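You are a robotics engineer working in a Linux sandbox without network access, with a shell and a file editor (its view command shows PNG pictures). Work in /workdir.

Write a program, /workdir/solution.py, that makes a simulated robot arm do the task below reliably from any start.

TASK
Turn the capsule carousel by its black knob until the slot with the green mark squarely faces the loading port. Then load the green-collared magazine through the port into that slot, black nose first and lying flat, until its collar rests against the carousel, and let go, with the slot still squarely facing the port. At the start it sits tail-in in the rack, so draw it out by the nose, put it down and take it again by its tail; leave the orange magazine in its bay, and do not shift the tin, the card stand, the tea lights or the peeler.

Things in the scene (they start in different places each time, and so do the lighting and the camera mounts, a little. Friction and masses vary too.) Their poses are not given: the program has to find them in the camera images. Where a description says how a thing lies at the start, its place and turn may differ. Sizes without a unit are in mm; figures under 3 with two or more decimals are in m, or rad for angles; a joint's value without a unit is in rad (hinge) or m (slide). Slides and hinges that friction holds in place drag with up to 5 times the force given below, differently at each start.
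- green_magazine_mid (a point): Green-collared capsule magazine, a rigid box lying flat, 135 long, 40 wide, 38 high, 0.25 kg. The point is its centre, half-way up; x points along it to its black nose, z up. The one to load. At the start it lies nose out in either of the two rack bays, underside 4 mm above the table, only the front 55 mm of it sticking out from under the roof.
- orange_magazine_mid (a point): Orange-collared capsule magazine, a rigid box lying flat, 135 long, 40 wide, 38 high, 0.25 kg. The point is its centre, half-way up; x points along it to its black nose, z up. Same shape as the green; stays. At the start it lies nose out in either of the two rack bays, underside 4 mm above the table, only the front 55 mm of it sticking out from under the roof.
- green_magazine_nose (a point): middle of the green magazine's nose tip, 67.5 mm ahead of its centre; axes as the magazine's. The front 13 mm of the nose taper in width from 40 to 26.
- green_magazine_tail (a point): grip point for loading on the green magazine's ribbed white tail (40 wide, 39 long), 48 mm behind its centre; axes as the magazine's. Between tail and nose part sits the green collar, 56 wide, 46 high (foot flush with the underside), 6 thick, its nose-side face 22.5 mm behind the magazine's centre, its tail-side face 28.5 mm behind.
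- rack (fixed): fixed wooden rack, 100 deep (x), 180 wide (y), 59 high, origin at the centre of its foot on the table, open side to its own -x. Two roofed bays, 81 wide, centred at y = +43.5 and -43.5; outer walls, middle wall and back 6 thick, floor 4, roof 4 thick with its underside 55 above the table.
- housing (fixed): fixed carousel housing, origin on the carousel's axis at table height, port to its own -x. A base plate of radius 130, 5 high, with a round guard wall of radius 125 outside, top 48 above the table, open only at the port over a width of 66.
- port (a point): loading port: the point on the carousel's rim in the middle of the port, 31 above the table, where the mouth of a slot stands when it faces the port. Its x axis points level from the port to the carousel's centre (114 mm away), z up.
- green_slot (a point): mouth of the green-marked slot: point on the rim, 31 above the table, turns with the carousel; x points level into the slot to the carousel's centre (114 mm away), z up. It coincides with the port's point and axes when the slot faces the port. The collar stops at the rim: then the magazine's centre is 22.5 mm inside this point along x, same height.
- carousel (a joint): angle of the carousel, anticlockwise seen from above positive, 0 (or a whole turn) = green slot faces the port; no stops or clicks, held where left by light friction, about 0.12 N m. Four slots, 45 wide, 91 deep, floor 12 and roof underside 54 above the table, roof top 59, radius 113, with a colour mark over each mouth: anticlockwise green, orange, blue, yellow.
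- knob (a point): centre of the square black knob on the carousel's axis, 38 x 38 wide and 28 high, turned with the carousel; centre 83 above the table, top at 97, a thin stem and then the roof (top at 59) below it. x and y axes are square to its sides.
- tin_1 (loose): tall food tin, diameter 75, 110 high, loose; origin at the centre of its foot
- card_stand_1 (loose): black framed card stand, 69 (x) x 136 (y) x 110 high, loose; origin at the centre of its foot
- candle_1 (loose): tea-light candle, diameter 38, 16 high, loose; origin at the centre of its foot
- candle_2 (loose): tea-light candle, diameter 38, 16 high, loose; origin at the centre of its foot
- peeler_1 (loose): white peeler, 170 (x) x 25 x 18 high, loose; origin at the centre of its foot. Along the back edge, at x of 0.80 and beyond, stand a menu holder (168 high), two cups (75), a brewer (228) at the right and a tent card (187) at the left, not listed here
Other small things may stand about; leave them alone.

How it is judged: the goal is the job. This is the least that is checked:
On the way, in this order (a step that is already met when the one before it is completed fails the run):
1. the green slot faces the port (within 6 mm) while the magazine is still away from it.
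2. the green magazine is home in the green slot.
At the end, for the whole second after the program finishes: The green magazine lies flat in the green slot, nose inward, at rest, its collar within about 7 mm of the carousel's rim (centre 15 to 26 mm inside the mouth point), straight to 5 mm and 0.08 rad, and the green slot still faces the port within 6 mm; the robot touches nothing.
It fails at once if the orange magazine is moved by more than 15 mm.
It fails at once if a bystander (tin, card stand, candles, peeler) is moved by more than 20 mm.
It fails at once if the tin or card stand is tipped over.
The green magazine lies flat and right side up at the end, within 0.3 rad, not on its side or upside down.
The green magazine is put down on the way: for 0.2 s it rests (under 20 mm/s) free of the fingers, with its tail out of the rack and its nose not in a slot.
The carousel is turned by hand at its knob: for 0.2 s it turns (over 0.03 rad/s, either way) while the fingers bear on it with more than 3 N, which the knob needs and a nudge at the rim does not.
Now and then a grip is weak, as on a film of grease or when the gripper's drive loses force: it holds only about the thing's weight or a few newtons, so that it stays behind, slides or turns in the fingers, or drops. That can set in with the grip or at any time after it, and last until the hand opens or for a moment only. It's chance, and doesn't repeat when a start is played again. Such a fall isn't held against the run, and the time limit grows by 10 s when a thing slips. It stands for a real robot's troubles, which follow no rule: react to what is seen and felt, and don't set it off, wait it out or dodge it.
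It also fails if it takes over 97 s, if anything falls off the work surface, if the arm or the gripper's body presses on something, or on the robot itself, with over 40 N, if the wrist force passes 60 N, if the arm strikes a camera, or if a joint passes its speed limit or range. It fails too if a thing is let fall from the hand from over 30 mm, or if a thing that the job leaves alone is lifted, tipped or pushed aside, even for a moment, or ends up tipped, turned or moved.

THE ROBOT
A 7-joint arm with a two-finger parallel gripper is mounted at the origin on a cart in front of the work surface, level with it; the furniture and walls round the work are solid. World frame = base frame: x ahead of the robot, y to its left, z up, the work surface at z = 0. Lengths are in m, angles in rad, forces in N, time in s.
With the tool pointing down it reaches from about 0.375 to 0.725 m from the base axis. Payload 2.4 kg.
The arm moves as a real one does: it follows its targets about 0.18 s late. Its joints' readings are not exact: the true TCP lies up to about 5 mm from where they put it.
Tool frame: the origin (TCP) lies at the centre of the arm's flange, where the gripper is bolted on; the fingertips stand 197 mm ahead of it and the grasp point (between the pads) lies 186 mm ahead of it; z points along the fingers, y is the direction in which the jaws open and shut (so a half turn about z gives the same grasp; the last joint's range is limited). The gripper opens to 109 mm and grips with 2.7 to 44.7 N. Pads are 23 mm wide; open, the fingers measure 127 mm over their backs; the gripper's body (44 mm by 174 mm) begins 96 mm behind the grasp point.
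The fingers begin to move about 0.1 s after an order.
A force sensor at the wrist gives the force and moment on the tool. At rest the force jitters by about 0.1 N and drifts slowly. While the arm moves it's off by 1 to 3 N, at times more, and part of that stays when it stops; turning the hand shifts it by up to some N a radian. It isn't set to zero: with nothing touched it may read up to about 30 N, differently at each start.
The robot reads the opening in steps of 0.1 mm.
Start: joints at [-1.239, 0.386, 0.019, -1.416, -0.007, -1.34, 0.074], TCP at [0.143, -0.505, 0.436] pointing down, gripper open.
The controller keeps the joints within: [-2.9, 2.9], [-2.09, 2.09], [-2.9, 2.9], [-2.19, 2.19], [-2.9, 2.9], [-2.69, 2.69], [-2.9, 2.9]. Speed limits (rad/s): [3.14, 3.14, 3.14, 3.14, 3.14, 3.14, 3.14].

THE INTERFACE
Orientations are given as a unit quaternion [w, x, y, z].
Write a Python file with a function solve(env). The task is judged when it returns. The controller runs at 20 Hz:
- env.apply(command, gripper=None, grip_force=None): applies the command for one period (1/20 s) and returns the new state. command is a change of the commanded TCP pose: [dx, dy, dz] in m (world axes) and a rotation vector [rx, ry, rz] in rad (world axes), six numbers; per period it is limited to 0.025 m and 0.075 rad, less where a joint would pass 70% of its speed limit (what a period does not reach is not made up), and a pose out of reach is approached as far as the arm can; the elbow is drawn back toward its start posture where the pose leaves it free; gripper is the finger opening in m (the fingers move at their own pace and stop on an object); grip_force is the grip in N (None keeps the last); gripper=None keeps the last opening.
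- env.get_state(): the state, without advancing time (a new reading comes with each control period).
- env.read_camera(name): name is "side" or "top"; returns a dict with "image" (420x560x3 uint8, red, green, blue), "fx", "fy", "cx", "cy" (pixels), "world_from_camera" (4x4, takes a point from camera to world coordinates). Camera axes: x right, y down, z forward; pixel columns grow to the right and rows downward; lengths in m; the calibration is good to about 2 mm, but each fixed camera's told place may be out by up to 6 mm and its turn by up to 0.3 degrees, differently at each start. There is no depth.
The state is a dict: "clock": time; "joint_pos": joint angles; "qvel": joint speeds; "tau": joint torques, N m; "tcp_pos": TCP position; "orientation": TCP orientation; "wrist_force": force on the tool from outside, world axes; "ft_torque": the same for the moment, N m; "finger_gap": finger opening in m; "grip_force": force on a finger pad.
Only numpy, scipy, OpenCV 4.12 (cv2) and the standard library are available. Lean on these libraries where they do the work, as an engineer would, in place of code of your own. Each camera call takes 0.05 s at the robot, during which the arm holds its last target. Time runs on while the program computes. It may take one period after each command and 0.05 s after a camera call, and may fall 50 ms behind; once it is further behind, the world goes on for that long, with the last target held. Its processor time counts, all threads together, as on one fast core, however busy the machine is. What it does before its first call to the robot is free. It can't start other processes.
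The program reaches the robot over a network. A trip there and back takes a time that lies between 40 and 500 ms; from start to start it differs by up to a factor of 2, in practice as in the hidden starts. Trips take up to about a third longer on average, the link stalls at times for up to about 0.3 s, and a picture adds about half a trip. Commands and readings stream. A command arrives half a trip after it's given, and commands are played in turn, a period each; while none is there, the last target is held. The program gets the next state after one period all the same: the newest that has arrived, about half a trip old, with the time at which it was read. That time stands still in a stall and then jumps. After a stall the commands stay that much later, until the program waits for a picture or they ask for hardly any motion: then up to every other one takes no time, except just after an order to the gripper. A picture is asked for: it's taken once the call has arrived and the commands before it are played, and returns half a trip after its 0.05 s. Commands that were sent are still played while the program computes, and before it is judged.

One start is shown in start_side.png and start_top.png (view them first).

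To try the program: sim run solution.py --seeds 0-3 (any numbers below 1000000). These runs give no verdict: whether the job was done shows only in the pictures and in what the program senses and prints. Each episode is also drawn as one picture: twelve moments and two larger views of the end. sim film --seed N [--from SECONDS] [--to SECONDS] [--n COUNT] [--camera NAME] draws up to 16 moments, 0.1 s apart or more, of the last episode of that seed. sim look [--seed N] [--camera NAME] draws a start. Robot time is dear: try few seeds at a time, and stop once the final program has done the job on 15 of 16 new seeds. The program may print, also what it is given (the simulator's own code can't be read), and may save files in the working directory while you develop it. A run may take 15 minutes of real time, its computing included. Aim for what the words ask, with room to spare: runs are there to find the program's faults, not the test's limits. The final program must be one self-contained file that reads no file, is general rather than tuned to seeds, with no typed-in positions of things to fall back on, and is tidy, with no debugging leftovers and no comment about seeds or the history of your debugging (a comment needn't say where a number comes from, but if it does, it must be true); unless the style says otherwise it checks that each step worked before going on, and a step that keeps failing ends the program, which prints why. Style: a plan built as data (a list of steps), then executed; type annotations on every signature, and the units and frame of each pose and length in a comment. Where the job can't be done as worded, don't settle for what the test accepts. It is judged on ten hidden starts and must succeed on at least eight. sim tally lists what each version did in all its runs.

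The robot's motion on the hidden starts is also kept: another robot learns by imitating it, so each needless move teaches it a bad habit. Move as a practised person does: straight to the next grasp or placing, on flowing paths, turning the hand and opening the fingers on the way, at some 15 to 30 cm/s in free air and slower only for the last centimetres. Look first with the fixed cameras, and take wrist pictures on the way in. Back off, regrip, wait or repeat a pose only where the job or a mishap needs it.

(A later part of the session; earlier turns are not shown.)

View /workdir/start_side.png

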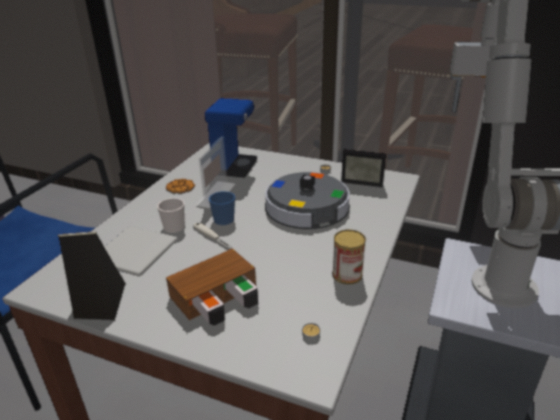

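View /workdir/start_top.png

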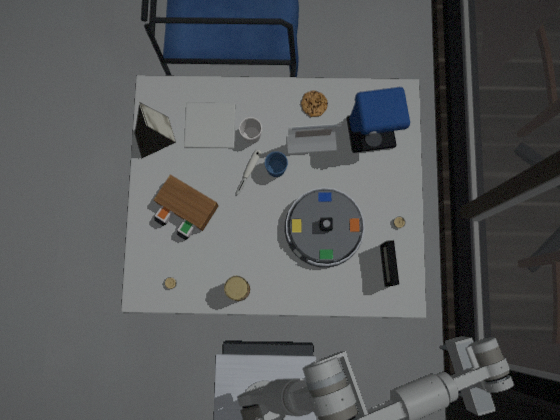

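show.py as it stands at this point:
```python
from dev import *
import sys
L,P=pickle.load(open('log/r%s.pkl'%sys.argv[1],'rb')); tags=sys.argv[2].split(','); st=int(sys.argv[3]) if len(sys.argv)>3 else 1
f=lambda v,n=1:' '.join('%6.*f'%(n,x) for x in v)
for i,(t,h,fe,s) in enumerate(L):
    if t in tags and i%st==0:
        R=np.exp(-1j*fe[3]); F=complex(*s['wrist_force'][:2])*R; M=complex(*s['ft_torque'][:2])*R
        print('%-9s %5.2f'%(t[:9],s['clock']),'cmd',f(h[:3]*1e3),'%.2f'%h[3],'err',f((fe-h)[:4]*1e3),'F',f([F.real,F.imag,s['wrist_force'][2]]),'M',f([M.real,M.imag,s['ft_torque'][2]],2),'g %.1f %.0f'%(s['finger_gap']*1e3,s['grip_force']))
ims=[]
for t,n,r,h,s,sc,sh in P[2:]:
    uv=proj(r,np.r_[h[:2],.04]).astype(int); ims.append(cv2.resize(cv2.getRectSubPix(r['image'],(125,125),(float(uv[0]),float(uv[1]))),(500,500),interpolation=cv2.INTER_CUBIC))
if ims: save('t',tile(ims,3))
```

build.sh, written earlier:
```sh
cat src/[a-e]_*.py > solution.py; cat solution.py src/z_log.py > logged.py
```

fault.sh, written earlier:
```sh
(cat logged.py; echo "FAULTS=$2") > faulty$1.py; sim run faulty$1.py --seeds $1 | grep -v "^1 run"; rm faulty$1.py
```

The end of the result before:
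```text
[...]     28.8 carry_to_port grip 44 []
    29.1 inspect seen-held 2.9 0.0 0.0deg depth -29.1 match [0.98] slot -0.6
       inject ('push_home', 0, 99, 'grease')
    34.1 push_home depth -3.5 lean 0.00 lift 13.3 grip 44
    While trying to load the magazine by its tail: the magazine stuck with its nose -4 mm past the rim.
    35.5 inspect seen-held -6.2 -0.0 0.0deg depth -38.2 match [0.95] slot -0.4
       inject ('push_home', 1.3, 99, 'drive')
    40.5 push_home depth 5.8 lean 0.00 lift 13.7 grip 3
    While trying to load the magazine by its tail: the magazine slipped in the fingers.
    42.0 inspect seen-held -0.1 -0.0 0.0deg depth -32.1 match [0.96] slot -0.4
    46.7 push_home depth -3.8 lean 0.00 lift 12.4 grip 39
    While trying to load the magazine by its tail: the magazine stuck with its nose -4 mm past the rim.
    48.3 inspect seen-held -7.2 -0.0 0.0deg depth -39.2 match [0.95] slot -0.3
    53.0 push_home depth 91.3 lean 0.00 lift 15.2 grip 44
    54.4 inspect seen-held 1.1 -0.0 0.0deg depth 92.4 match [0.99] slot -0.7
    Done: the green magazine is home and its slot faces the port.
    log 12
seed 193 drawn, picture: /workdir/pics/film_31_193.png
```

```bash
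cd /workdir; python3 show.py 12 take_tail,push_home,let_go | awk '$2>41.5 && $2<45.3' | cut -c1-135
```

```text
let_go    41.53 cmd  492.3   24.3  134.9 2.22 err   -1.0   -2.1  -51.3   -3.8 F  -13.3  -11.1   -6.5 M   0.36  -0.04  -0.54 g 64.0 0
let_go    41.58 cmd  492.3   24.3  140.4 2.22 err   -0.7   -2.1  -43.7   -3.8 F  -13.0  -12.1   -5.1 M   0.36  -0.04  -0.54 g 64.0 0
let_go    41.62 cmd  492.3   24.3  144.3 2.22 err   -0.6   -2.0  -38.8   -3.7 F  -14.1  -10.7   -6.6 M   0.36  -0.04  -0.54 g 64.0 0
let_go    41.67 cmd  492.3   24.3  146.7 2.22 err   -0.5   -2.0  -31.6   -3.7 F  -14.2  -10.6   -8.1 M   0.35  -0.05  -0.53 g 64.0 0
let_go    41.73 cmd  492.3   24.3  147.7 2.22 err   -0.6   -2.0  -24.2   -3.7 F  -13.0  -11.1   -7.7 M   0.36  -0.04  -0.53 g 64.0 0
let_go    41.77 cmd  492.3   24.3  148.0 2.22 err   -0.7   -2.0  -17.3   -3.6 F  -13.2  -11.5   -7.3 M   0.36  -0.03  -0.54 g 64.0 0
take_tail 42.00 cmd  492.3   24.3  148.0 2.22 err   -1.5   -2.0   -1.5   -2.8 F  -13.3  -11.5   -8.1 M   0.37  -0.03  -0.54 g 64.0 0
take_tail 42.05 cmd  492.3   24.3  147.8 2.22 err   -1.6   -1.7   -0.3   -2.2 F  -13.5  -10.9   -7.8 M   0.37  -0.03  -0.54 g 64.0 0
take_tail 42.10 cmd  492.3   24.3  146.8 2.22 err   -1.6   -1.4    1.2   -1.5 F  -13.1  -10.8   -8.1 M   0.36  -0.02  -0.55 g 64.0 0
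take_tail 42.15 cmd  492.2   24.3  144.6 2.22 err   -1.5   -1.1    3.7   -1.0 F  -13.1  -10.9   -8.0 M   0.36  -0.03  -0.53 g 64.0 0
take_tail 42.20 cmd  492.2   24.3  140.9 2.22 err   -1.4   -0.9    7.7   -0.5 F  -13.0  -10.8   -8.3 M   0.36  -0.03  -0.53 g 64.0 0
take_tail 42.26 cmd  492.2   24.3  135.6 2.22 err   -1.4   -0.7   12.9   -0.1 F  -12.4  -10.7   -8.3 M   0.39  -0.07  -0.54 g 64.0 0
take_tail 42.30 cmd  492.2   24.3  128.9 2.22 err   -0.9   -0.5   19.6    0.1 F  -13.5  -11.5   -7.4 M   0.36  -0.04  -0.53 g 64.0 0
take_tail 42.36 cmd  492.2   24.3  120.6 2.22 err    0.5   -0.3   27.7    0.3 F  -13.7  -11.0   -7.8 M   0.31  -0.01  -0.53 g 64.0 0
take_tail 42.40 cmd  492.2   24.3  110.9 2.22 err    1.9   -0.0   34.9    0.6 F  -13.4  -10.7   -7.5 M   0.35  -0.04  -0.53 g 64.0 0
take_tail 42.46 cmd  492.2   24.3   99.7 2.22 err    1.6    0.0   42.6    0.9 F  -13.8  -10.3   -7.2 M   0.37  -0.03  -0.54 g 64.0 0
take_tail 42.51 cmd  492.2   24.4   87.6 2.22 err    0.5    0.1   47.9    1.7 F  -13.1   -9.4   -7.6 M   0.38  -0.06  -0.54 g 64.0 0
take_tail 42.55 cmd  492.2   24.4   76.0 2.22 err   -0.3    0.1   52.2    2.4 F  -12.7   -9.6   -8.0 M   0.35  -0.03  -0.53 g 64.0 0
take_tail 42.61 cmd  492.2   24.4   65.7 2.22 err   -0.1    0.4   55.5    2.8 F  -12.7  -10.7   -8.6 M   0.35  -0.03  -0.54 g 64.0 0
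take_tail 42.65 cmd  492.2   24.4   56.9 2.22 err   -0.0    0.7   53.1    3.4 F  -14.3  -11.1   -8.7 M   0.35  -0.04  -0.54 g 64.0 0
take_tail 42.70 cmd  492.2   24.4   49.6 2.22 err   -0.1    0.9   51.7    3.8 F  -13.8  -10.5   -7.8 M   0.36  -0.04  -0.54 g 64.0 0
take_tail 42.76 cmd  492.2   24.4   43.6 2.22 err   -0.2    1.1   47.1    4.2 F  -13.2  -11.9   -6.9 M   0.36  -0.04  -0.53 g 64.0 0
take_tail 42.80 cmd  492.2   24.4   38.7 2.22 err   -0.4    1.2   40.5    4.5 F  -14.0  -11.6   -7.4 M   0.35  -0.05  -0.55 g 64.0 0
take_tail 42.85 cmd  492.2   24.4   34.5 2.22 err   -0.4    1.3   37.1    4.7 F  -13.4  -10.5   -7.8 M   0.34  -0.06  -0.53 g 64.0 0
take_tail 42.91 cmd  492.2   24.4   30.7 2.22 err   -0.5    1.4   32.6    5.0 F  -13.3  -10.6   -8.9 M   0.35  -0.04  -0.53 g 64.0 0
take_tail 42.95 cmd  492.2   24.4   27.6 2.22 err   -0.6    1.5   27.2    5.2 F  -13.4  -10.1   -8.0 M   0.36  -0.04  -0.53 g 64.0 0
take_tail 42.95 cmd  492.2   24.4   25.9 2.22 err   -0.7    1.6   23.8    5.4 F  -13.4  -10.1   -8.0 M   0.36  -0.04  -0.53 g 64.0 0
take_tail 42.95 cmd  492.2   24.4   25.2 2.22 err   -0.7    1.6   24.5    5.4 F  -13.4  -10.1   -8.0 M   0.36  -0.04  -0.53 g 64.0 0
take_tail 43.11 cmd  492.2   24.4   25.0 2.22 err   -0.7    1.6   24.6    5.4 F  -13.1  -11.2   -8.7 M   0.35  -0.04  -0.53 g 64.0 0
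take_tail 43.15 cmd  492.2   24.4   25.0 2.22 err   -0.8    1.7    9.6    5.2 F  -12.7  -10.8   -9.0 M   0.35  -0.05  -0.54 g 64.0 0
take_tail 43.20 cmd  492.2   24.4   25.0 2.22 err   -0.9    1.5    7.2    4.7 F  -13.3  -11.1   -7.9 M   0.35  -0.04  -0.53 g 64.0 0
take_tail 43.25 cmd  492.2   24.4   25.0 2.22 err   -0.9    1.2    5.1    4.1 F  -13.1  -11.0   -7.8 M   0.35  -0.03  -0.54 g 64.0 0
take_tail 43.30 cmd  492.2   24.4   25.0 2.22 err   -0.9    0.9    3.7    3.4 F  -13.4  -11.4   -7.8 M   0.36  -0.05  -0.54 g 64.0 0
take_tail 43.35 cmd  492.2   24.4   25.0 2.22 err   -0.9    0.6    2.8    2.8 F  -13.4  -11.0   -7.9 M   0.35  -0.04  -0.53 g 60.8 0
take_tail 43.41 cmd  492.2   24.4   25.0 2.22 err   -0.9    0.4    2.3    2.3 F  -13.2  -11.1   -8.1 M   0.36  -0.05  -0.53 g 53.9 0
take_tail 43.45 cmd  492.2   24.4   25.0 2.22 err   -0.9    0.2    1.9    1.9 F  -13.3  -10.6   -7.9 M   0.36  -0.04  -0.53 g 48.1 0
take_tail 43.50 cmd  492.2   24.4   25.0 2.22 err   -0.9    0.2    1.7    1.7 F  -13.6  -10.5   -8.1 M   0.36  -0.03  -0.54 g 40.9 0
take_tail 43.55 cmd  492.2   24.4   25.0 2.22 err   -0.9    0.1    1.5    1.6 F  -13.0  -10.5   -6.7 M   0.46  -0.08  -0.54 g 39.8 44
take_tail 43.60 cmd  492.2   24.4   25.0 2.22 err   -0.9    0.1    1.5    1.0 F  -13.1  -10.7   -6.6 M   0.46  -0.07  -0.54 g 39.8 44
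push_home 43.66 cmd  492.2   24.4   25.0 2.22 err   -0.9    0.1    1.5    1.0 F  -13.0  -10.6   -5.4 M   0.51  -0.08  -0.53 g 39.8 44
push_home 43.70 cmd  492.2   24.4   25.2 2.22 err   -0.9    0.1    1.3    1.0 F  -12.9  -10.5   -5.1 M   0.55  -0.08  -0.54 g 39.8 42
push_home 43.75 cmd  492.2   24.4   26.2 2.22 err   -0.9    0.1    0.3   -0.9 F  -12.5  -10.4   -4.8 M   0.55  -0.11  -0.54 g 39.9 40
push_home 43.80 cmd  492.2   24.4   28.4 2.22 err   -0.9    0.1   -1.9   -1.0 F  -12.6  -10.6   -4.3 M   0.54  -0.12  -0.54 g 39.9 40
push_home 43.85 cmd  492.4   24.0   31.4 2.22 err   -1.2    0.4   -4.9   -1.1 F  -12.8  -10.6   -4.6 M   0.55  -0.11  -0.56 g 39.9 40
push_home 43.90 cmd  493.4   22.7   34.3 2.22 err   -2.2    1.7   -7.8   -1.0 F  -12.8  -10.6   -5.0 M   0.50  -0.10  -0.57 g 39.9 40
push_home 43.95 cmd  495.2   20.4   36.6 2.22 err   -4.0    4.1  -10.1   -1.0 F  -12.7  -11.2   -5.4 M   0.37  -0.04  -0.56 g 39.9 40
push_home 44.00 cmd  497.4   17.5   38.1 2.22 err   -6.2    6.9  -11.6   -0.4 F  -12.9  -11.1   -8.4 M   0.38  -0.02  -0.55 g 39.9 40
push_home 44.05 cmd  499.6   14.5   38.9 2.22 err   -8.5    9.9  -12.3    0.1 F  -12.7  -11.3  -10.4 M   0.33  -0.06  -0.52 g 39.9 40
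push_home 44.10 cmd  501.8   11.7   39.0 2.22 err  -11.7   12.5  -11.8    5.2 F  -12.6  -11.3  -10.4 M   0.30  -0.10  -0.52 g 39.9 40
push_home 44.15 cmd  503.6    9.3   39.0 2.22 err  -14.3   14.3   -9.9    4.4 F  -12.7  -11.2   -9.9 M   0.37  -0.19  -0.54 g 39.9 40
push_home 44.20 cmd  505.1    7.3   39.0 2.22 err  -15.1   15.1   -7.4    2.9 F  -12.3  -11.1   -9.8 M   0.34  -0.16  -0.55 g 39.9 40
push_home 44.26 cmd  506.4    5.7   39.0 2.22 err  -14.3   14.8   -5.0   -0.4 F  -12.9  -10.6   -9.9 M   0.36  -0.12  -0.53 g 39.8 40
push_home 44.30 cmd  507.4    4.3   39.0 2.22 err  -12.5   13.2   -2.7   -1.6 F  -13.6  -10.9   -9.8 M   0.34  -0.13  -0.55 g 39.8 40
push_home 44.35 cmd  508.3    3.1   39.0 2.22 err  -11.5   11.9   -1.4   -1.7 F  -13.0  -11.1  -10.0 M   0.36  -0.11  -0.54 g 39.8 40
push_home 44.41 cmd  509.2    1.9   39.0 2.22 err  -10.0   10.2    0.1   -2.2 F  -13.2  -10.8   -9.2 M   0.37  -0.11  -0.53 g 39.8 40
push_home 44.45 cmd  510.0    0.8   39.0 2.22 err   -8.3    8.3    1.6   -2.6 F  -13.6  -11.3   -9.2 M   0.35  -0.10  -0.54 g 39.8 40
push_home 44.50 cmd  510.9   -0.3   39.0 2.22 err   -7.6    7.5    2.2   -2.8 F  -13.1  -10.4   -9.6 M   0.37  -0.09  -0.54 g 39.8 40
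push_home 44.56 cmd  511.7   -1.4   39.0 2.22 err   -7.0    6.5    2.4   -2.8 F  -11.3  -10.3   -9.0 M   0.45  -0.48  -0.52 g 39.8 40
push_home 44.60 cmd  512.6   -2.5   39.0 2.22 err   -7.2    6.1    2.2    0.6 F  -11.6  -10.3   -9.1 M   0.45  -0.44  -0.60 g 39.8 40
push_home 44.65 cmd  513.4   -3.6   39.0 2.22 err   -7.3    7.1    2.0   -3.4 F  -10.5  -10.8   -8.6 M   0.47  -0.60  -0.63 g 39.8 40
push_home 44.71 cmd  514.2   -4.8   39.0 2.22 err   -7.5    8.3    1.8   -1.8 F  -10.6   -9.9   -8.3 M   0.54  -0.57  -0.61 g 39.8 40
push_home 44.76 cmd  515.1   -5.9   39.0 2.22 err   -7.3    7.9    1.5   -0.5 F   -8.3  -10.6   -7.7 M   0.49  -1.07  -0.61 g 39.8 41
push_home 44.80 cmd  515.9   -7.0   39.0 2.22 err   -7.5    8.1    1.4   -0.5 F   -6.4  -10.5   -7.6 M   0.54  -1.44  -0.62 g 39.8 41
push_home 44.86 cmd  516.8   -8.1   39.0 2.22 err   -8.3    9.2    1.1   -0.1 F   -4.0  -10.1   -6.7 M   0.55  -1.95  -0.63 g 39.8 41
push_home 44.91 cmd  514.0   -5.0   39.0 2.22 err   -5.6    6.1    0.7    0.7 F   -2.4   -9.8   -6.4 M   0.58  -2.32  -0.64 g 39.9 41
push_home 44.95 cmd  511.2   -1.9   39.0 2.22 err   -2.8    3.0    0.4    1.1 F   -0.9   -9.4   -6.1 M   0.61  -2.61  -0.66 g 39.9 41
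push_home 45.00 cmd  508.5    1.1   39.0 2.22 err   -0.0   -0.0    0.2    1.3 F    0.8   -9.6   -6.0 M   0.65  -2.96  -0.67 g 39.9 41
push_home 45.06 cmd  508.6    1.3   39.0 2.22 err   -0.1   -0.2   -0.0    1.4 F    0.5   -9.3   -6.4 M   0.68  -2.93  -0.67 g 39.9 40
push_home 45.10 cmd  508.6    2.0   39.0 2.22 err   -0.2   -0.9   -0.2    1.8 F    0.1   -8.9   -6.2 M   0.71  -2.93  -0.68 g 39.9 40
push_home 45.15 cmd  507.7    3.8   39.0 2.22 err    0.7   -2.6   -0.2    1.9 F   -4.1   -9.3   -7.3 M   0.86  -1.95  -0.77 g 39.9 39
push_home 45.21 cmd  505.8    6.4   39.0 2.22 err    2.7   -5.0   -0.6    0.7 F   -6.9   -9.2   -8.8 M   0.75  -1.28  -0.70 g 39.9 39
push_home 45.25 cmd  503.4    9.6   39.0 2.22 err    4.9   -7.9   -0.9    0.9 F   -8.6   -9.6   -8.9 M   0.68  -1.00  -0.68 g 39.8 39
```

```bash
cd /workdir && cat src/a_head.py src/d_arm.py src/e_job.py
```

```bash
cd /workdir && cat src/c_plan.py; cat src/z_log.py; cat build.sh fault.sh
```

```bash
cd /workdir && cat src/b_vision.py
```

```text
"""Turn the capsule carousel to its green slot and load the green magazine into it.

Units are m, rad, N and s throughout. A point on the table is a complex number x + iy, and a
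pose is an array [x, y, heading]. Heights are measured from the table.

Frames:
  scene  the world frame as the top camera's told calibration has it; all seeing and planning
  robot  the world frame as the joint readings have it: scene + Arm.offset, felt at the knob
  own    a thing's own frame (magazine: origin at its centre, x towards the nose)

Where there is room the magazine is carried a centimetre above the table, round whatever stands
there, so that a failing grip leaves it lying flat and it can simply be taken again.
"""

from collections import Counter
from contextlib import suppress
from dataclasses import dataclass
from itertools import product
from typing import Any, Callable, Optional, Sequence

import cv2
import numpy as np
from scipy import interpolate, linalg, ndimage, optimize, sparse
from scipy.spatial.transform import Rotation

cv2.setNumThreads(1)

# Where the cameras search and the magazine may go: two corners, m, scene frame.
WORK_AREA = (0.29 - 0.49j, 0.80 + 0.49j)

# Magazine: m, own frame.
HALF_LENGTH, HALF_WIDTH, HEIGHT = 0.0675, 0.020, 0.038
TAPER_START, TIP_HALF_WIDTH = 0.0545, 0.013
COLLAR_BACK, COLLAR_FRONT, COLLAR_HALF_WIDTH, COLLAR_HEIGHT = -0.0285, -0.0225, 0.028, 0.046
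LABEL_BACK, LABEL_FRONT, LABEL_HALF_WIDTH = -0.014, 0.046, 0.013
NOSE_GRIP, TAIL_GRIP = 0.036, -0.049  # x of the pads' middle
NOSE_GRIP_HEIGHT, TAIL_GRIP_HEIGHT = 0.026, 0.025  # grasp point above the underside

# Rack: m, own frame (open side to -x).
RACK_HALF_DEPTH, RACK_HALF_WIDTH, RACK_HEIGHT = 0.050, 0.090, 0.059
RACK_FLOOR, RACK_WALL, BAY_OFFSET, STICK_OUT = 0.004, 0.006, 0.0435, 0.055

# Carousel and housing: m, from the axis or above the table.
RIM_RADIUS, GUARD_RADIUS, PLATE_RADIUS, MARK_RADIUS = 0.114, 0.125, 0.130, 0.092
PLATE_HEIGHT, SLOT_FLOOR, ROOF_HEIGHT, KNOB_HEIGHT, KNOB_TOP = 0.005, 0.012, 0.059, 0.083, 0.097
SLOT_HALF_WIDTH, PORT_HALF_WIDTH, KNOB_WIDTH = 0.0225, 0.033, 0.038
HOME_DEPTH = HALF_LENGTH - COLLAR_FRONT  # of the nose, past the rim, with the collar against it

# Bystanders: m.
TIN_RADIUS, TIN_HEIGHT, CANDLE_RADIUS, CANDLE_HEIGHT = 0.0375, 0.110, 0.019, 0.016
STAND_HALF_DEPTH, STAND_HALF_WIDTH, STAND_HEIGHT = 0.0345, 0.068, 0.110

# Robot: m unless marked.
PERIOD = 0.05  # s
TOOL_LENGTH = 0.186  # flange to grasp point
FINGER_HALF_WIDTH, FINGER_THICKNESS = 0.013, 0.009
WRIST_LEVER = 0.327  # wrist joint to grasp point
REACH = (0.380, 0.720)  # of the wrist from the base axis
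WRIST_RANGE = 2.75  # rad, of the hand's yaw either side of the arm's own direction
WRIST_STRETCH = 3.25  # rad, the same with help from the elbow
KNOB_OPENING, MAGAZINE_OPENING, LEAST_OPENING = 0.080, 0.064, 0.050
FIRM_GRIP, SOFT_GRIP = 44.0, 8.0  # N

# Hue ranges, degrees.
GREEN, BLUE, ORANGE, YELLOW = (95, 170), (195, 245), (8, 46), (42, 75)
WOOD, BRASS = (8, 36), (35, 70)
MARK_HUES = (GREEN, ORANGE, BLUE, YELLOW)  # anticlockwise round the carousel


class Mishap(Exception):
    """A move went wrong in a way that letting go, looking and trying again may mend."""


class Impossible(Exception):
    """The job cannot be done from here without breaking its rules."""


def wrap(angle: Any) -> Any:
    """The angle (rad) brought into -pi..pi."""
    return (angle + np.pi) % (2 * np.pi) - np.pi


def make_pose(point: complex, heading: float) -> np.ndarray:
    """Pose from a point (m) and a heading (rad) in the same frame."""
    return np.array([point.real, point.imag, heading])


def place(pose: np.ndarray, own: Any = 0j) -> Any:
    """Points (m) in the own frame of a pose, or of several, given in the pose's frame."""
    return pose[..., 0] + 1j * pose[..., 1] + own * np.exp(1j * pose[..., 2])


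def relative(pose: np.ndarray, points: Any) -> Any:
    """The inverse of place: points (m) given in the own frame of the pose."""
    return (points - place(pose)) * np.exp(-1j * pose[..., 2])


def rectangle(back: float, front: float, half_width: float) -> np.ndarray:
    """Corners (m) of a rectangle that lies along the x axis."""
    return np.array([back, front, front, back]) + 1j * half_width * np.array([-1, -1, 1, 1])


def circle(radius: float) -> np.ndarray:
    """Points (m) round the origin."""
    return radius * np.exp(2j * np.pi * np.arange(24) / 24)


def grid(low: complex, high: complex, pitch: float) -> np.ndarray:
    """Points (m) that fill a rectangle: columns along x, rows along y."""
    return (np.arange(low.real, high.real + pitch / 2, pitch)
            + 1j * np.arange(low.imag, high.imag + pitch / 2, pitch)[:, None])


NOSE_OUTLINE = np.r_[rectangle(TAPER_START, TAPER_START, HALF_WIDTH)[[2, 1]],
                     rectangle(HALF_LENGTH, HALF_LENGTH, TIP_HALF_WIDTH)[[1, 2]]]
BODY_OUTLINE = rectangle(COLLAR_FRONT, TAPER_START, HALF_WIDTH)
COLLAR_OUTLINE = rectangle(COLLAR_BACK, COLLAR_FRONT, COLLAR_HALF_WIDTH)
TAIL_OUTLINE = rectangle(-HALF_LENGTH, COLLAR_BACK, HALF_WIDTH)
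RACK_OUTLINE = rectangle(-RACK_HALF_DEPTH, RACK_HALF_DEPTH, RACK_HALF_WIDTH)


@dataclass
class Scene:
    """What is known of the table. Points in m, angles in rad, all in the scene frame."""

    axis: complex  # of the carousel
    slot_angle: float  # direction from the axis to the green slot
    rack: np.ndarray  # pose
    magazine: np.ndarray  # pose of the green one
    orange: np.ndarray  # pose of the orange one
    tin: complex
    stand: np.ndarray  # pose
    candles: list[complex]
    port_angle: float = 0.0  # direction from the axis to the port
    clutter: Optional[np.ndarray] = None  # points on any other small things

    @property
    def port(self) -> np.ndarray:
        """Pose of the port: on the rim, heading for the axis."""
        return make_pose(self.axis + RIM_RADIUS * np.exp(1j * self.port_angle),
                         wrap(self.port_angle + np.pi))

    def at_port(self, depth: float, skew: float = 0.0, side: float = 0.0) -> np.ndarray:
        """Magazine pose, nose a depth (m) past the rim and to one side (m), at a skew (rad)."""
        heading = self.port[2] + skew
        return make_pose(place(self.port, 1j * side) + (depth - HALF_LENGTH) * np.exp(1j * heading),
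                         heading)

    def depth(self, pose: np.ndarray) -> Any:
        """How far (m) the nose of a magazine at the pose, or poses, is past the rim."""
        return RIM_RADIUS - np.abs(place(pose, HALF_LENGTH) - self.axis)

    def in_rack(self, pose: np.ndarray, margin: float) -> Any:
        """Whether a magazine at the pose, or poses, comes within a margin (m) of the rack's roof."""
        edge = relative(self.rack, place(pose[..., None, :], np.r_[TAIL_OUTLINE, COLLAR_OUTLINE, BODY_OUTLINE]))
        return ((np.abs(edge.real) < RACK_HALF_DEPTH + margin) & (np.abs(edge.imag) < RACK_HALF_WIDTH + margin)).any(-1)

    def floor(self, pose: np.ndarray) -> float:
        """Height (m) of what a magazine at the pose lies on."""
        if self.depth(pose) > 0.005:
            return SLOT_FLOOR
        middle = relative(self.rack, place(pose))
        return RACK_FLOOR if abs(middle.real) < RACK_HALF_DEPTH and abs(middle.imag) < RACK_HALF_WIDTH else 0.0


# ---------------------------------------------------------------------------------- moving

# A hand pose is [x, y, z, yaw, lean]: the grasp point (m), the direction of the tool's x axis
# (rad) and the flange's lean towards that direction (rad). The jaws shut across it.
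HAND_LENGTH = np.array([1.0, 1.0, 1.0, 0.21, 0.33])  # m of path that a change of each counts as
FREE_SPEED, LANDING_SPEED = 0.28, 0.08  # m/s
ACCELERATION = 0.6  # m/s2
CRUISE_HEIGHT = 0.148  # m, of the grasp point, with the fingertips above the tin and the card stand


def flange(hand: np.ndarray) -> tuple[np.ndarray, Rotation]:
    """Position (m) and orientation of the TCP for a hand pose, in the same frame."""
    rotation = Rotation.from_euler("ZYX", [hand[3], hand[4], np.pi])
    return hand[:3] - rotation.apply([0.0, 0.0, TOOL_LENGTH]), rotation


def timetable(path: np.ndarray, speeds: Any) -> np.ndarray:
    """One hand pose per period along a dense path of them, within speeds (m/s), from rest to rest."""
    change = np.diff(path * HAND_LENGTH, axis=0)  # travelling and turning go on side by side
    along = np.r_[0.0, np.cumsum((np.sum(change[:, :3] ** 2, 1) ** 2 + np.sum(change[:, 3:] ** 4, 1)) ** 0.25 + 1e-9)]
    even = np.linspace(0, along[-1], int(along[-1] / 0.001) + 5)
    path, step = interpolate.interp1d(along, path, axis=0)(even), even[1]
    bend = ndimage.gaussian_filter1d(np.gradient(path[:, :3], step, axis=0), 3, axis=0, order=1, mode="nearest") / step
    squared = np.minimum(np.interp(even, along, np.broadcast_to(speeds, along.shape)) ** 2,
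                         ACCELERATION / (np.linalg.norm(bend, axis=1) + 1e-3))
    # Past the wrist's own range the elbow has to swing, several times as fast as the hand turns.
    stretched = np.abs(path[:, 3] - np.arctan2(path[:, 1], path[:, 0])) > WRIST_RANGE + 0.1
    squared[stretched] = np.minimum(squared[stretched], 0.12 ** 2)
    squared[[0, -1]] = 0.0
    gain = 2 * ACCELERATION * even
    speed = np.sqrt(np.maximum(np.minimum(np.minimum.accumulate(squared - gain) + gain,
                                          np.minimum.accumulate((squared + gain)[::-1])[::-1] - gain), 0))
    times = np.r_[0.0, np.cumsum(2 * step / (speed[1:] + speed[:-1]))]
    ticks = np.arange(-1, np.ceil(times[-1] / PERIOD) + 3) * PERIOD
    poses = interpolate.interp1d(times, path, axis=0)(np.clip(ticks, 0, times[-1]))
    return ndimage.convolve1d(poses, [0.25, 0.5, 0.25], axis=0, mode="nearest")[1:-1]


class Arm:
    """The robot, commanded and read in hand poses of the scene frame."""

    def __init__(self, env: Any) -> None:
        self.env = env
        self.state = env.get_state()
        self.offset = 0j  # m, robot frame minus scene frame
        self.hand = np.zeros(5)  # the commanded pose
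        self.hand = self.felt()
        self.idle_forces: list[tuple[float, complex]] = []  # yaw (rad), level reading (N) with the hand open

    def felt(self) -> np.ndarray:
        """The hand pose that the joints last reported."""
        rotation = Rotation.from_quat(self.state["orientation"], scalar_first=True)
        yaw, lean, _ = rotation.as_euler("ZYX")
        point = self.state["tcp_pos"] + rotation.apply([0.0, 0.0, TOOL_LENGTH]) - [self.offset.real, self.offset.imag, 0.0]
        return np.r_[point, self.hand[3] + wrap(yaw - self.hand[3]), lean]

    def catch_up(self) -> None:
        """With the arm at rest and free, write off any motion that the controller has dropped."""
        if np.linalg.norm((self.felt() - self.hand) * HAND_LENGTH) > 0.008:
            self.hold(8)
            self.hand = self.felt()

    def shift_frame(self, change: complex) -> None:
        """Correct the offset (m) between the frames without moving."""
        self.offset += change
        self.hand = self.hand - [change.real, change.imag, 0.0, 0.0, 0.0]

    def send(self, hand: np.ndarray, opening: Optional[float] = None, force: Optional[float] = None) -> None:
        """Command a hand pose, and perhaps an opening (m) and a grip (N), for one period."""
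        (old_point, old_rotation), (point, rotation) = flange(self.hand), flange(hand)
        self.state = self.env.apply(np.r_[point - old_point, (rotation * old_rotation.inv()).as_rotvec()],
                                    gripper=opening, grip_force=force)
        self.hand = hand.copy()
        if self.state["finger_gap"] > LEAST_OPENING:
            self.idle_forces.append((self.felt()[3], complex(*self.state["wrist_force"][:2])))

    def hold(self, periods: int, opening: Optional[float] = None, force: Optional[float] = None) -> None:
        """Stay put for some periods, perhaps with an order for an opening (m) and a grip (N)."""
        self.send(self.hand, opening, force)
        for _ in range(periods - 1):
            self.send(self.hand)

    def follow(self, path: np.ndarray, speeds: Any, stop: Callable[[], bool] = lambda: False) -> bool:
        """Run along hand poses within speeds (m/s); True if the stop condition cut it short."""
        for hand in timetable(path, speeds):
            self.send(hand)
            if stop():
                return True
        return False

    def slide(self, goal: np.ndarray, speed: float, stop: Callable[[], bool] = lambda: False) -> bool:
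        """Go straight to a hand pose at up to a speed (m/s); True if the stop condition cut it short."""
        return self.follow(np.array([self.hand, goal]), speed, stop)

    def ease(self, axes: list[int]) -> None:
        """Stop pressing: bring the command back to the reading along some axes of the hand pose."""
        goal = self.hand.copy()
        goal[axes] = self.felt()[axes]
        for hand in np.linspace(self.hand, goal, 1 + max(3, int(np.abs(goal - self.hand).max() / 0.015) + 1))[1:]:
            self.send(hand)

    def hop(self, goal: np.ndarray, height: float, opening: Optional[float] = None, land: bool = True) -> None:
        """Go up, across at a height (m) and down to a hand pose, setting the opening (m) on the way."""
        above = np.array([self.hand, goal])
        above[:, 2] = np.maximum(above[:, 2], height)
        path = rounded_path(np.vstack([self.hand, above, goal]), HAND_LENGTH, 0.04)
        along = lengths(path, HAND_LENGTH)
        speeds = np.interp(along[-1] - along, [0.012, 0.06], [LANDING_SPEED if land else FREE_SPEED, FREE_SPEED])
        for hand in timetable(path, speeds):
            order, opening = (opening, None) if hand[2] > height - 0.02 else (None, opening)
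            self.send(hand, order)

    def close(self, force: float) -> float:
        """Shut the fingers with a force (N) and return the gap (m) at which they come to rest."""
        self.hold(1, 0.0, force)
        start, readings = self.state["finger_gap"], {}
        for _ in range(40):
            self.send(self.hand)
            readings[self.state["clock"]] = self.state["finger_gap"]
            recent = list(readings.values())[-2:]
            if len(recent) == 2 and np.ptp(recent) < 0.0004 and (recent[1] < start - 0.002 or self.state["grip_force"] > 2):
                break
        return self.state["finger_gap"]

    def look(self, camera: str) -> dict:
        """Take a picture."""
        shot = self.env.read_camera(camera)
        self.state = self.env.get_state()
        return shot

    def gauge(self) -> Callable[[], tuple[complex, float]]:
        """A function for the level and the upward force (N) on the tool beyond the present one.

        It allows for the part of the sensor's zero error that turns with the hand.
        """
        yaws, readings = (np.array(column) for column in zip(*self.idle_forces))
        turns = np.exp(1j * yaws) - np.exp(1j * yaws).mean()
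        turning = np.vdot(turns, readings) / (np.vdot(turns, turns).real + 1.0)
< truncated lines 304-415 >
...p.array([aside.real, aside.imag, CRUISE_HEIGHT, arm.hand[3] + swing, 0.0]), CRUISE_HEIGHT, land=False)
        top = Picture(arm.look("top"))
        self.see_slot(top)
        patches = [patch for patch in blobs(top.sample(top.tint(GREEN, 0.35), TABLE_MAP, HEIGHT) > 0.5, 3e-4)
                   if abs(patch.mean() - scene.axis) > RIM_RADIUS]
        guesses = [make_pose(patch.mean() - ahead * np.exp(1j * heading), heading)
                   for patch in sorted(patches, key=len)[-1:] for ahead in (0.005, 0.028)
                   for heading in box_pose(patch)[2] + np.pi / 2 * np.arange(4)]
        if not self.see_magazine(top, [scene.magazine, *guesses]):
            raise Impossible("the green magazine is not seen lying flat and right side up")

    # The carousel

    def reach_knob(self) -> None:
        """Bring the open fingers round the knob, turned so that one twist will do."""
        arm, scene = self.arm, self.scene
        turn, bearing = wrap(scene.port_angle - scene.slot_angle), np.angle(scene.axis)
        starts = wrap(scene.slot_angle - bearing + np.pi / 2 * np.arange(4)) + bearing
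        starts = starts[np.maximum(np.abs(starts - bearing), np.abs(starts + turn - bearing)) < WRIST_RANGE]
        next_yaw = wrap(scene.rack[2])
        yaw = min(starts, key=lambda start: 1.1 * abs(start - arm.hand[3]) + abs(start + turn - next_yaw))
        goal = np.array([scene.axis.real, scene.axis.imag, KNOB_HEIGHT, yaw, 0.0])
        if np.linalg.norm((goal - arm.hand)[:3]) < 0.02:
            arm.slide(goal, FREE_SPEED)
        else:
            arm.hop(goal, CRUISE_HEIGHT, KNOB_OPENING)

    def grip_knob(self) -> None:
        """Close softly, move to the middle if one finger touched first, then grip."""
        arm = self.arm
        force, across = arm.gauge(), 1j * np.exp(1j * arm.hand[3])
        spare = arm.close(SOFT_GRIP) - KNOB_WIDTH
        if not -0.003 < spare < 0.036:
            raise Mishap("the fingers missed the knob")
        push = (force()[0] / across).real
        if spare > 0.001 and abs(push) > SOFT_GRIP / 2:
            shift = np.sign(push) * spare / 2 * across
            arm.slide(np.r_[arm.felt()[:2] + [shift.real, shift.imag], arm.hand[2:]], LANDING_SPEED)
        arm.hold(2, force=FIRM_GRIP)

    def turn_knob(self) -> None:
        """Twist the green slot round to the port, feeling for the true axis on the way.

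        The knob pulls the hand on to a circle, axis + radius * exp(i yaw). Fitting that circle
        to the readings takes the strain off the wrist and ties the robot's frame to the scene's.
        """
        arm, scene = self.arm, self.scene
        turn = wrap(scene.port_angle - scene.slot_angle)
        end = arm.hand + [0.0, 0.0, 0.0, turn + np.sign(turn) * KNOB_PLAY, 0.0]
        rows, points = [[0.0, 0.3]], [0j]  # a weak prior for a radius of nought
        centre, radius, slipping = complex(*arm.hand[:2]), 0.0, 0
        for hand in np.vstack([timetable(np.array([arm.hand, end]), FREE_SPEED), [end] * 3]):
            felt = arm.felt()
            slipping = 0 if abs(arm.state["finger_gap"] - KNOB_WIDTH) < 0.001 else slipping + 1
            if slipping > 8:
                break
            if not slipping:
                rows.append([1.0, np.exp(1j * felt[3])])
                points.append(complex(*felt[:2]))
                centre, radius = np.linalg.lstsq(np.array(rows), np.array(points), rcond=None)[0]
            goal = centre + radius * np.exp(1j * hand[3])
            hand[:2] = arm.hand[:2] + 0.3 * ([goal.real, goal.imag] - arm.hand[:2])
            arm.send(hand)
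        arm.shift_frame(centre - scene.axis)
        if slipping > 8:
            raise Mishap("the knob slipped in the fingers")

    def release_knob(self) -> None:
        """Let go and see where the slot stands."""
        self.arm.hold(4, KNOB_OPENING)
        if not self.see_slot(self.side_view()):
            self.look_from_aside()

    # The magazine

    def hand_poses(self, poses: np.ndarray, heights: Any) -> np.ndarray:
        """Hand poses that hold the magazine at poses (scene frame), its underside at heights (m)."""
        grip = self.route.grip
        points = place(poses, grip.x)
        return np.stack(np.broadcast_arrays(points.real, points.imag, heights + grip.height,
                                            poses[..., 2] + self.half_turns * np.pi,
                                            grip.lean * (-1) ** (self.half_turns % 2)), -1)

    def held_pose(self, hand: np.ndarray) -> np.ndarray:
        """Pose (scene frame) of the magazine at a hand pose, if it sits as it was gripped."""
        heading = hand[3] - self.half_turns * np.pi
        return make_pose(complex(*hand[:2]) - self.route.grip.x * np.exp(1j * heading), heading)

    def opening_at(self, pose: np.ndarray) -> float:
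        """How wide (m) the fingers may open round the magazine at a pose (scene frame)."""
        obstacles = Obstacles(self.scene, True)
        for opening in (MAGAZINE_OPENING, (MAGAZINE_OPENING + LEAST_OPENING) / 2):
            corners = place(pose, fingers_at(self.route.grip.x, opening))
            if (np.abs(corners[:, None] - obstacles.centres) - obstacles.radii)[:, obstacles.loose].min() > 0.008:
                return opening
        return LEAST_OPENING

    def take(self, route: Route) -> None:
        """Grip the magazine at the start of a route, with the hand turned so that it can follow it."""
        arm, start = self.arm, route.poses[0]
        self.route, self.reached = route, -1.0
        turns = route.poses[:, 2] - np.angle(route.grip.wrist(route.poses))
        middle = -round((turns.min() + turns.max()) / 2 / np.pi)
        usable = [k for k in (middle - 1, middle + 1) if np.abs(turns + k * np.pi).max() < WRIST_STRETCH]
        self.half_turns = min([middle, *usable], key=lambda k: abs(start[2] + k * np.pi - arm.hand[3]))
        goal = self.hand_poses(start, self.scene.floor(start))
        away = np.abs((goal - arm.hand) * HAND_LENGTH)
        if away[:4].max() < 0.012 and arm.state["finger_gap"] > 2 * HALF_WIDTH + 0.004:  # still astride it
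            arm.slide(goal, LANDING_SPEED)
        else:
            along_magazine = np.hypot(*away[:2]) < 0.11 and away[3] < 0.03 and self.scene.depth(start) < 0
            arm.hop(goal, goal[2] + 0.046 if along_magazine else CRUISE_HEIGHT, self.opening_at(start))
        if abs(arm.close(FIRM_GRIP) - 2 * HALF_WIDTH) > 0.003:
            raise Mishap("the fingers missed the magazine")

    def set_down(self) -> None:
        """Lower a magazine that may have moved in the fingers until it is felt to stand."""
        arm, pose = self.arm, self.held_pose(self.arm.hand)
        goal = self.hand_poses(pose, self.scene.floor(pose))
        force = arm.gauge()
        if not self.dropped() and arm.hand[2] > goal[2]:
            speed = 0.015 if arm.hand[2] - goal[2] < 0.02 else 0.025
            if arm.slide(goal, speed, lambda: force()[1] > 8.0 or self.dropped()):
                arm.ease([2])

    def lay_down(self) -> None:
        """Lay a magazine that has met the table tail first down at the route's end, in an arc."""
        arm, grip, end = self.arm, self.route.grip, self.route.poses[-1]
        spoke = complex(grip.x + HALF_LENGTH, grip.height)  # m, from the tail's lower edge to the pads
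        pitch = np.arcsin(min(arm.hand[2] / abs(spoke), 1.0)) - np.angle(spoke)
        if pitch > 0.12:
            arc = spoke * np.exp(1j * np.linspace(pitch, 0.08, 30))
            poses = np.array([make_pose(place(end, back), end[2]) for back in (arc - spoke).real])
            path = self.hand_poses(poses, (arc - spoke).imag)
            lift = np.array([0.0, 0.0, 0.012, 0.0, 0.0])
            arm.follow(np.vstack([arm.hand, arm.hand + lift, path[0] + lift, path]), LANDING_SPEED, self.dropped)
            self.set_down()

    def take_nose(self) -> None:
        """Grip the magazine by its nose."""
        self.take(self.carry or plan_carry(self.scene, self.rest))

    def hangs_askew(self) -> bool:
        """Whether the side camera shows the lifted magazine away from where the hand should have it."""
        self.arm.hold(3)
        side, hand = self.side_view(), self.arm.felt()
        held = self.held_pose(hand)
        pose, match = self.match_magazine(side, held, hand[2] - self.route.grip.height)
        return match > 0 and (match < 0.8 or abs(place(pose) - place(held)) > 0.012)

    def carry_to_port(self) -> None:
        """Draw the magazine out, bring it round nose first to the port and set it on the table."""
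        arm, route = self.arm, self.route
        along = lengths(np.c_[route.poses, route.heights], np.r_[TURN_LENGTH, 1.0])
        heights = route.heights - (route.heights[-1] - 0.003) * ramp(1 - (along[-1] - along) / 0.02)
        path = self.hand_poses(np.vstack([route.poses, route.poses[-1]]), np.r_[heights, -0.0005])
        speeds = np.r_[np.minimum(route.speeds, np.interp(along[-1] - along, [0.0, 0.05], [0.035, CARRY_SPEED])), 0.03]
        high = int(np.argmax(heights > TEST_LIFT))  # nought if it stays low
        force = arm.gauge()

        def landed() -> bool:
            return np.linalg.norm(arm.hand[:2] - path[-1, :2]) < 0.02 and force()[1] > 8.0

        def must_stop() -> bool:
            return landed() or (self.dropped() if high else self.grip_failing())

        slipped = high and (arm.follow(path[:high + 1], speeds[:high + 1], self.grip_failing) or self.hangs_askew())
        if slipped or arm.follow(path[high:], speeds[high:], must_stop):
            if landed():
                arm.ease([2])
                self.lay_down()
            else:
                self.set_down()
            raise Mishap("the magazine slipped in the fingers")

    def take_tail(self) -> None:
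        """Grip the magazine by its tail."""
        self.take(self.entry)

    def push_home(self) -> None:
        """Lift the magazine to the slot and push it in until the collar is felt against the rim."""
        arm, route, scene = self.arm, self.route, self.scene
        trim = LIFT_TRIMS[min(self.strikes, len(LIFT_TRIMS) - 1)]
        path = np.vstack([arm.hand, self.hand_poses(route.poses, route.heights + trim)])
        force = arm.gauge()

        def depth() -> float:
            return scene.depth(self.held_pose(arm.felt()))

        def resisted() -> bool:
            return (force()[0] * np.exp(-1j * scene.port[2])).real < -6.5

        def must_stop() -> bool:
            # Once the nose is well in, the slot carries it and even a weak hand can push the collar.
            return resisted() or (self.dropped() if depth() > 0.025 else self.grip_failing())

        arm.follow(path, np.r_[route.speeds[0], route.speeds], must_stop)
        self.reached, struck = depth(), resisted()
        if struck:
            arm.ease([0, 1])
        if self.reached > HOME_DEPTH - 0.010:
            return
        self.strikes += struck and abs(self.reached) < 0.006
        if not self.dropped() and scene.depth(self.held_pose(arm.hand)) > -0.020:
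            poses = plan_entry(scene, self.rest).poses
            poses = poses[scene.depth(poses) < scene.depth(self.held_pose(arm.hand))][::-1]
            poses[:, 2] += 2 * np.pi * round((route.poses[-1, 2] - poses[0, 2]) / (2 * np.pi))
            arm.follow(np.vstack([arm.hand, self.hand_poses(poses, arm.hand[2] - route.grip.height)]),
                       LANDING_SPEED, self.dropped)
        self.set_down()
        raise Mishap(f"the magazine stuck with its nose {1000 * self.reached:.0f} mm past the rim" if struck
                     else "the magazine slipped in the fingers")

    def let_go(self) -> None:
        """Open the fingers, and lift them clear if the magazine has been at the carousel."""
        arm = self.arm
        self.scene.magazine = self.held_pose(arm.hand)
        arm.hold(7 if self.dropped() else 4, self.opening_at(self.scene.magazine))
        if self.reached > -0.006:
            arm.slide(np.r_[arm.hand[:2], CRUISE_HEIGHT, arm.hand[3:]], FREE_SPEED)

    def inspect(self) -> None:
        """See where the magazine was left, and work out whether it can be loaded from there."""
        scene, left = self.scene, self.scene.magazine
        side = self.side_view()
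        if self.reached > -0.006:
            self.see_slot(side)
        passed = self.route.poses[:np.abs(place(self.route.poses) - place(left)).argmin() + 1]
        behind = passed[np.searchsorted(lengths(passed, TURN_LENGTH), lengths(passed, TURN_LENGTH)[-1] - np.arange(0, 0.08, 0.015))]
        if not (self.see_magazine(side, [left]) or self.see_magazine(side, behind)):
            self.look_from_aside()
        # The jaws will centre it again, so a small difference counts only along its length.
        shift = relative(left, place(scene.magazine))
        if abs(shift.imag) < 0.005 and abs(wrap(scene.magazine[2] - left[2])) < 0.06:
            scene.magazine = make_pose(place(left, shift.real), left[2])
        self.arm.catch_up()
        self.carry = self.entry = None
        ends = np.array([-HALF_LENGTH, HALF_LENGTH])
        if scene.depth(scene.magazine) > -0.003 or np.abs(place(scene.magazine, ends) - place(self.rest, ends)).max() < 0.045:
            with suppress(Impossible):
                self.entry = plan_entry(scene, scene.magazine)


@dataclass
class Step:
    """One step of the plan."""

    name: str
    moves: list[Callable[[Job], None]]  # a mishap skips the rest of them
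    ending: list[Callable[[Job], None]]  # runs after a mishap too: lets go and looks
    done: Callable[[Job], bool]
    tries: int


PLAN = [
    Step("survey the table", [Job.survey], [], Job.scene_known, 3),
    Step("turn the green slot to the port", [Job.reach_knob, Job.grip_knob, Job.turn_knob],
         [Job.release_knob], Job.slot_faces_port, 5),
    Step("draw the magazine out and put it down", [Job.take_nose, Job.carry_to_port],
         [Job.let_go, Job.inspect], Job.ready_to_load, 6),
    Step("load the magazine by its tail", [Job.take_tail, Job.push_home],
         [Job.let_go, Job.inspect], Job.magazine_home, 6),
]


def solve(env: Any) -> None:
    """Do the first step of the plan that is not yet done, until all are or one keeps failing."""
    job, tried = Job(env), Counter()
    try:
        while step := next((step for step in PLAN if not step.done(job)), None):
            if tried[step.name] == step.tries:
                raise Impossible(f"{step.tries} tries to {step.name} have failed")
            tried[step.name] += 1
            try:
                for move in step.moves:
                    move(job)
            except Mishap as mishap:
                print(f"While trying to {step.name}: {mishap}.")
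            for move in step.ending:
                move(job)
    except Impossible as reason:
        print(f"Stopped: {reason}.")
    else:
        print("Done: the green magazine is home and its slot faces the port.")
```

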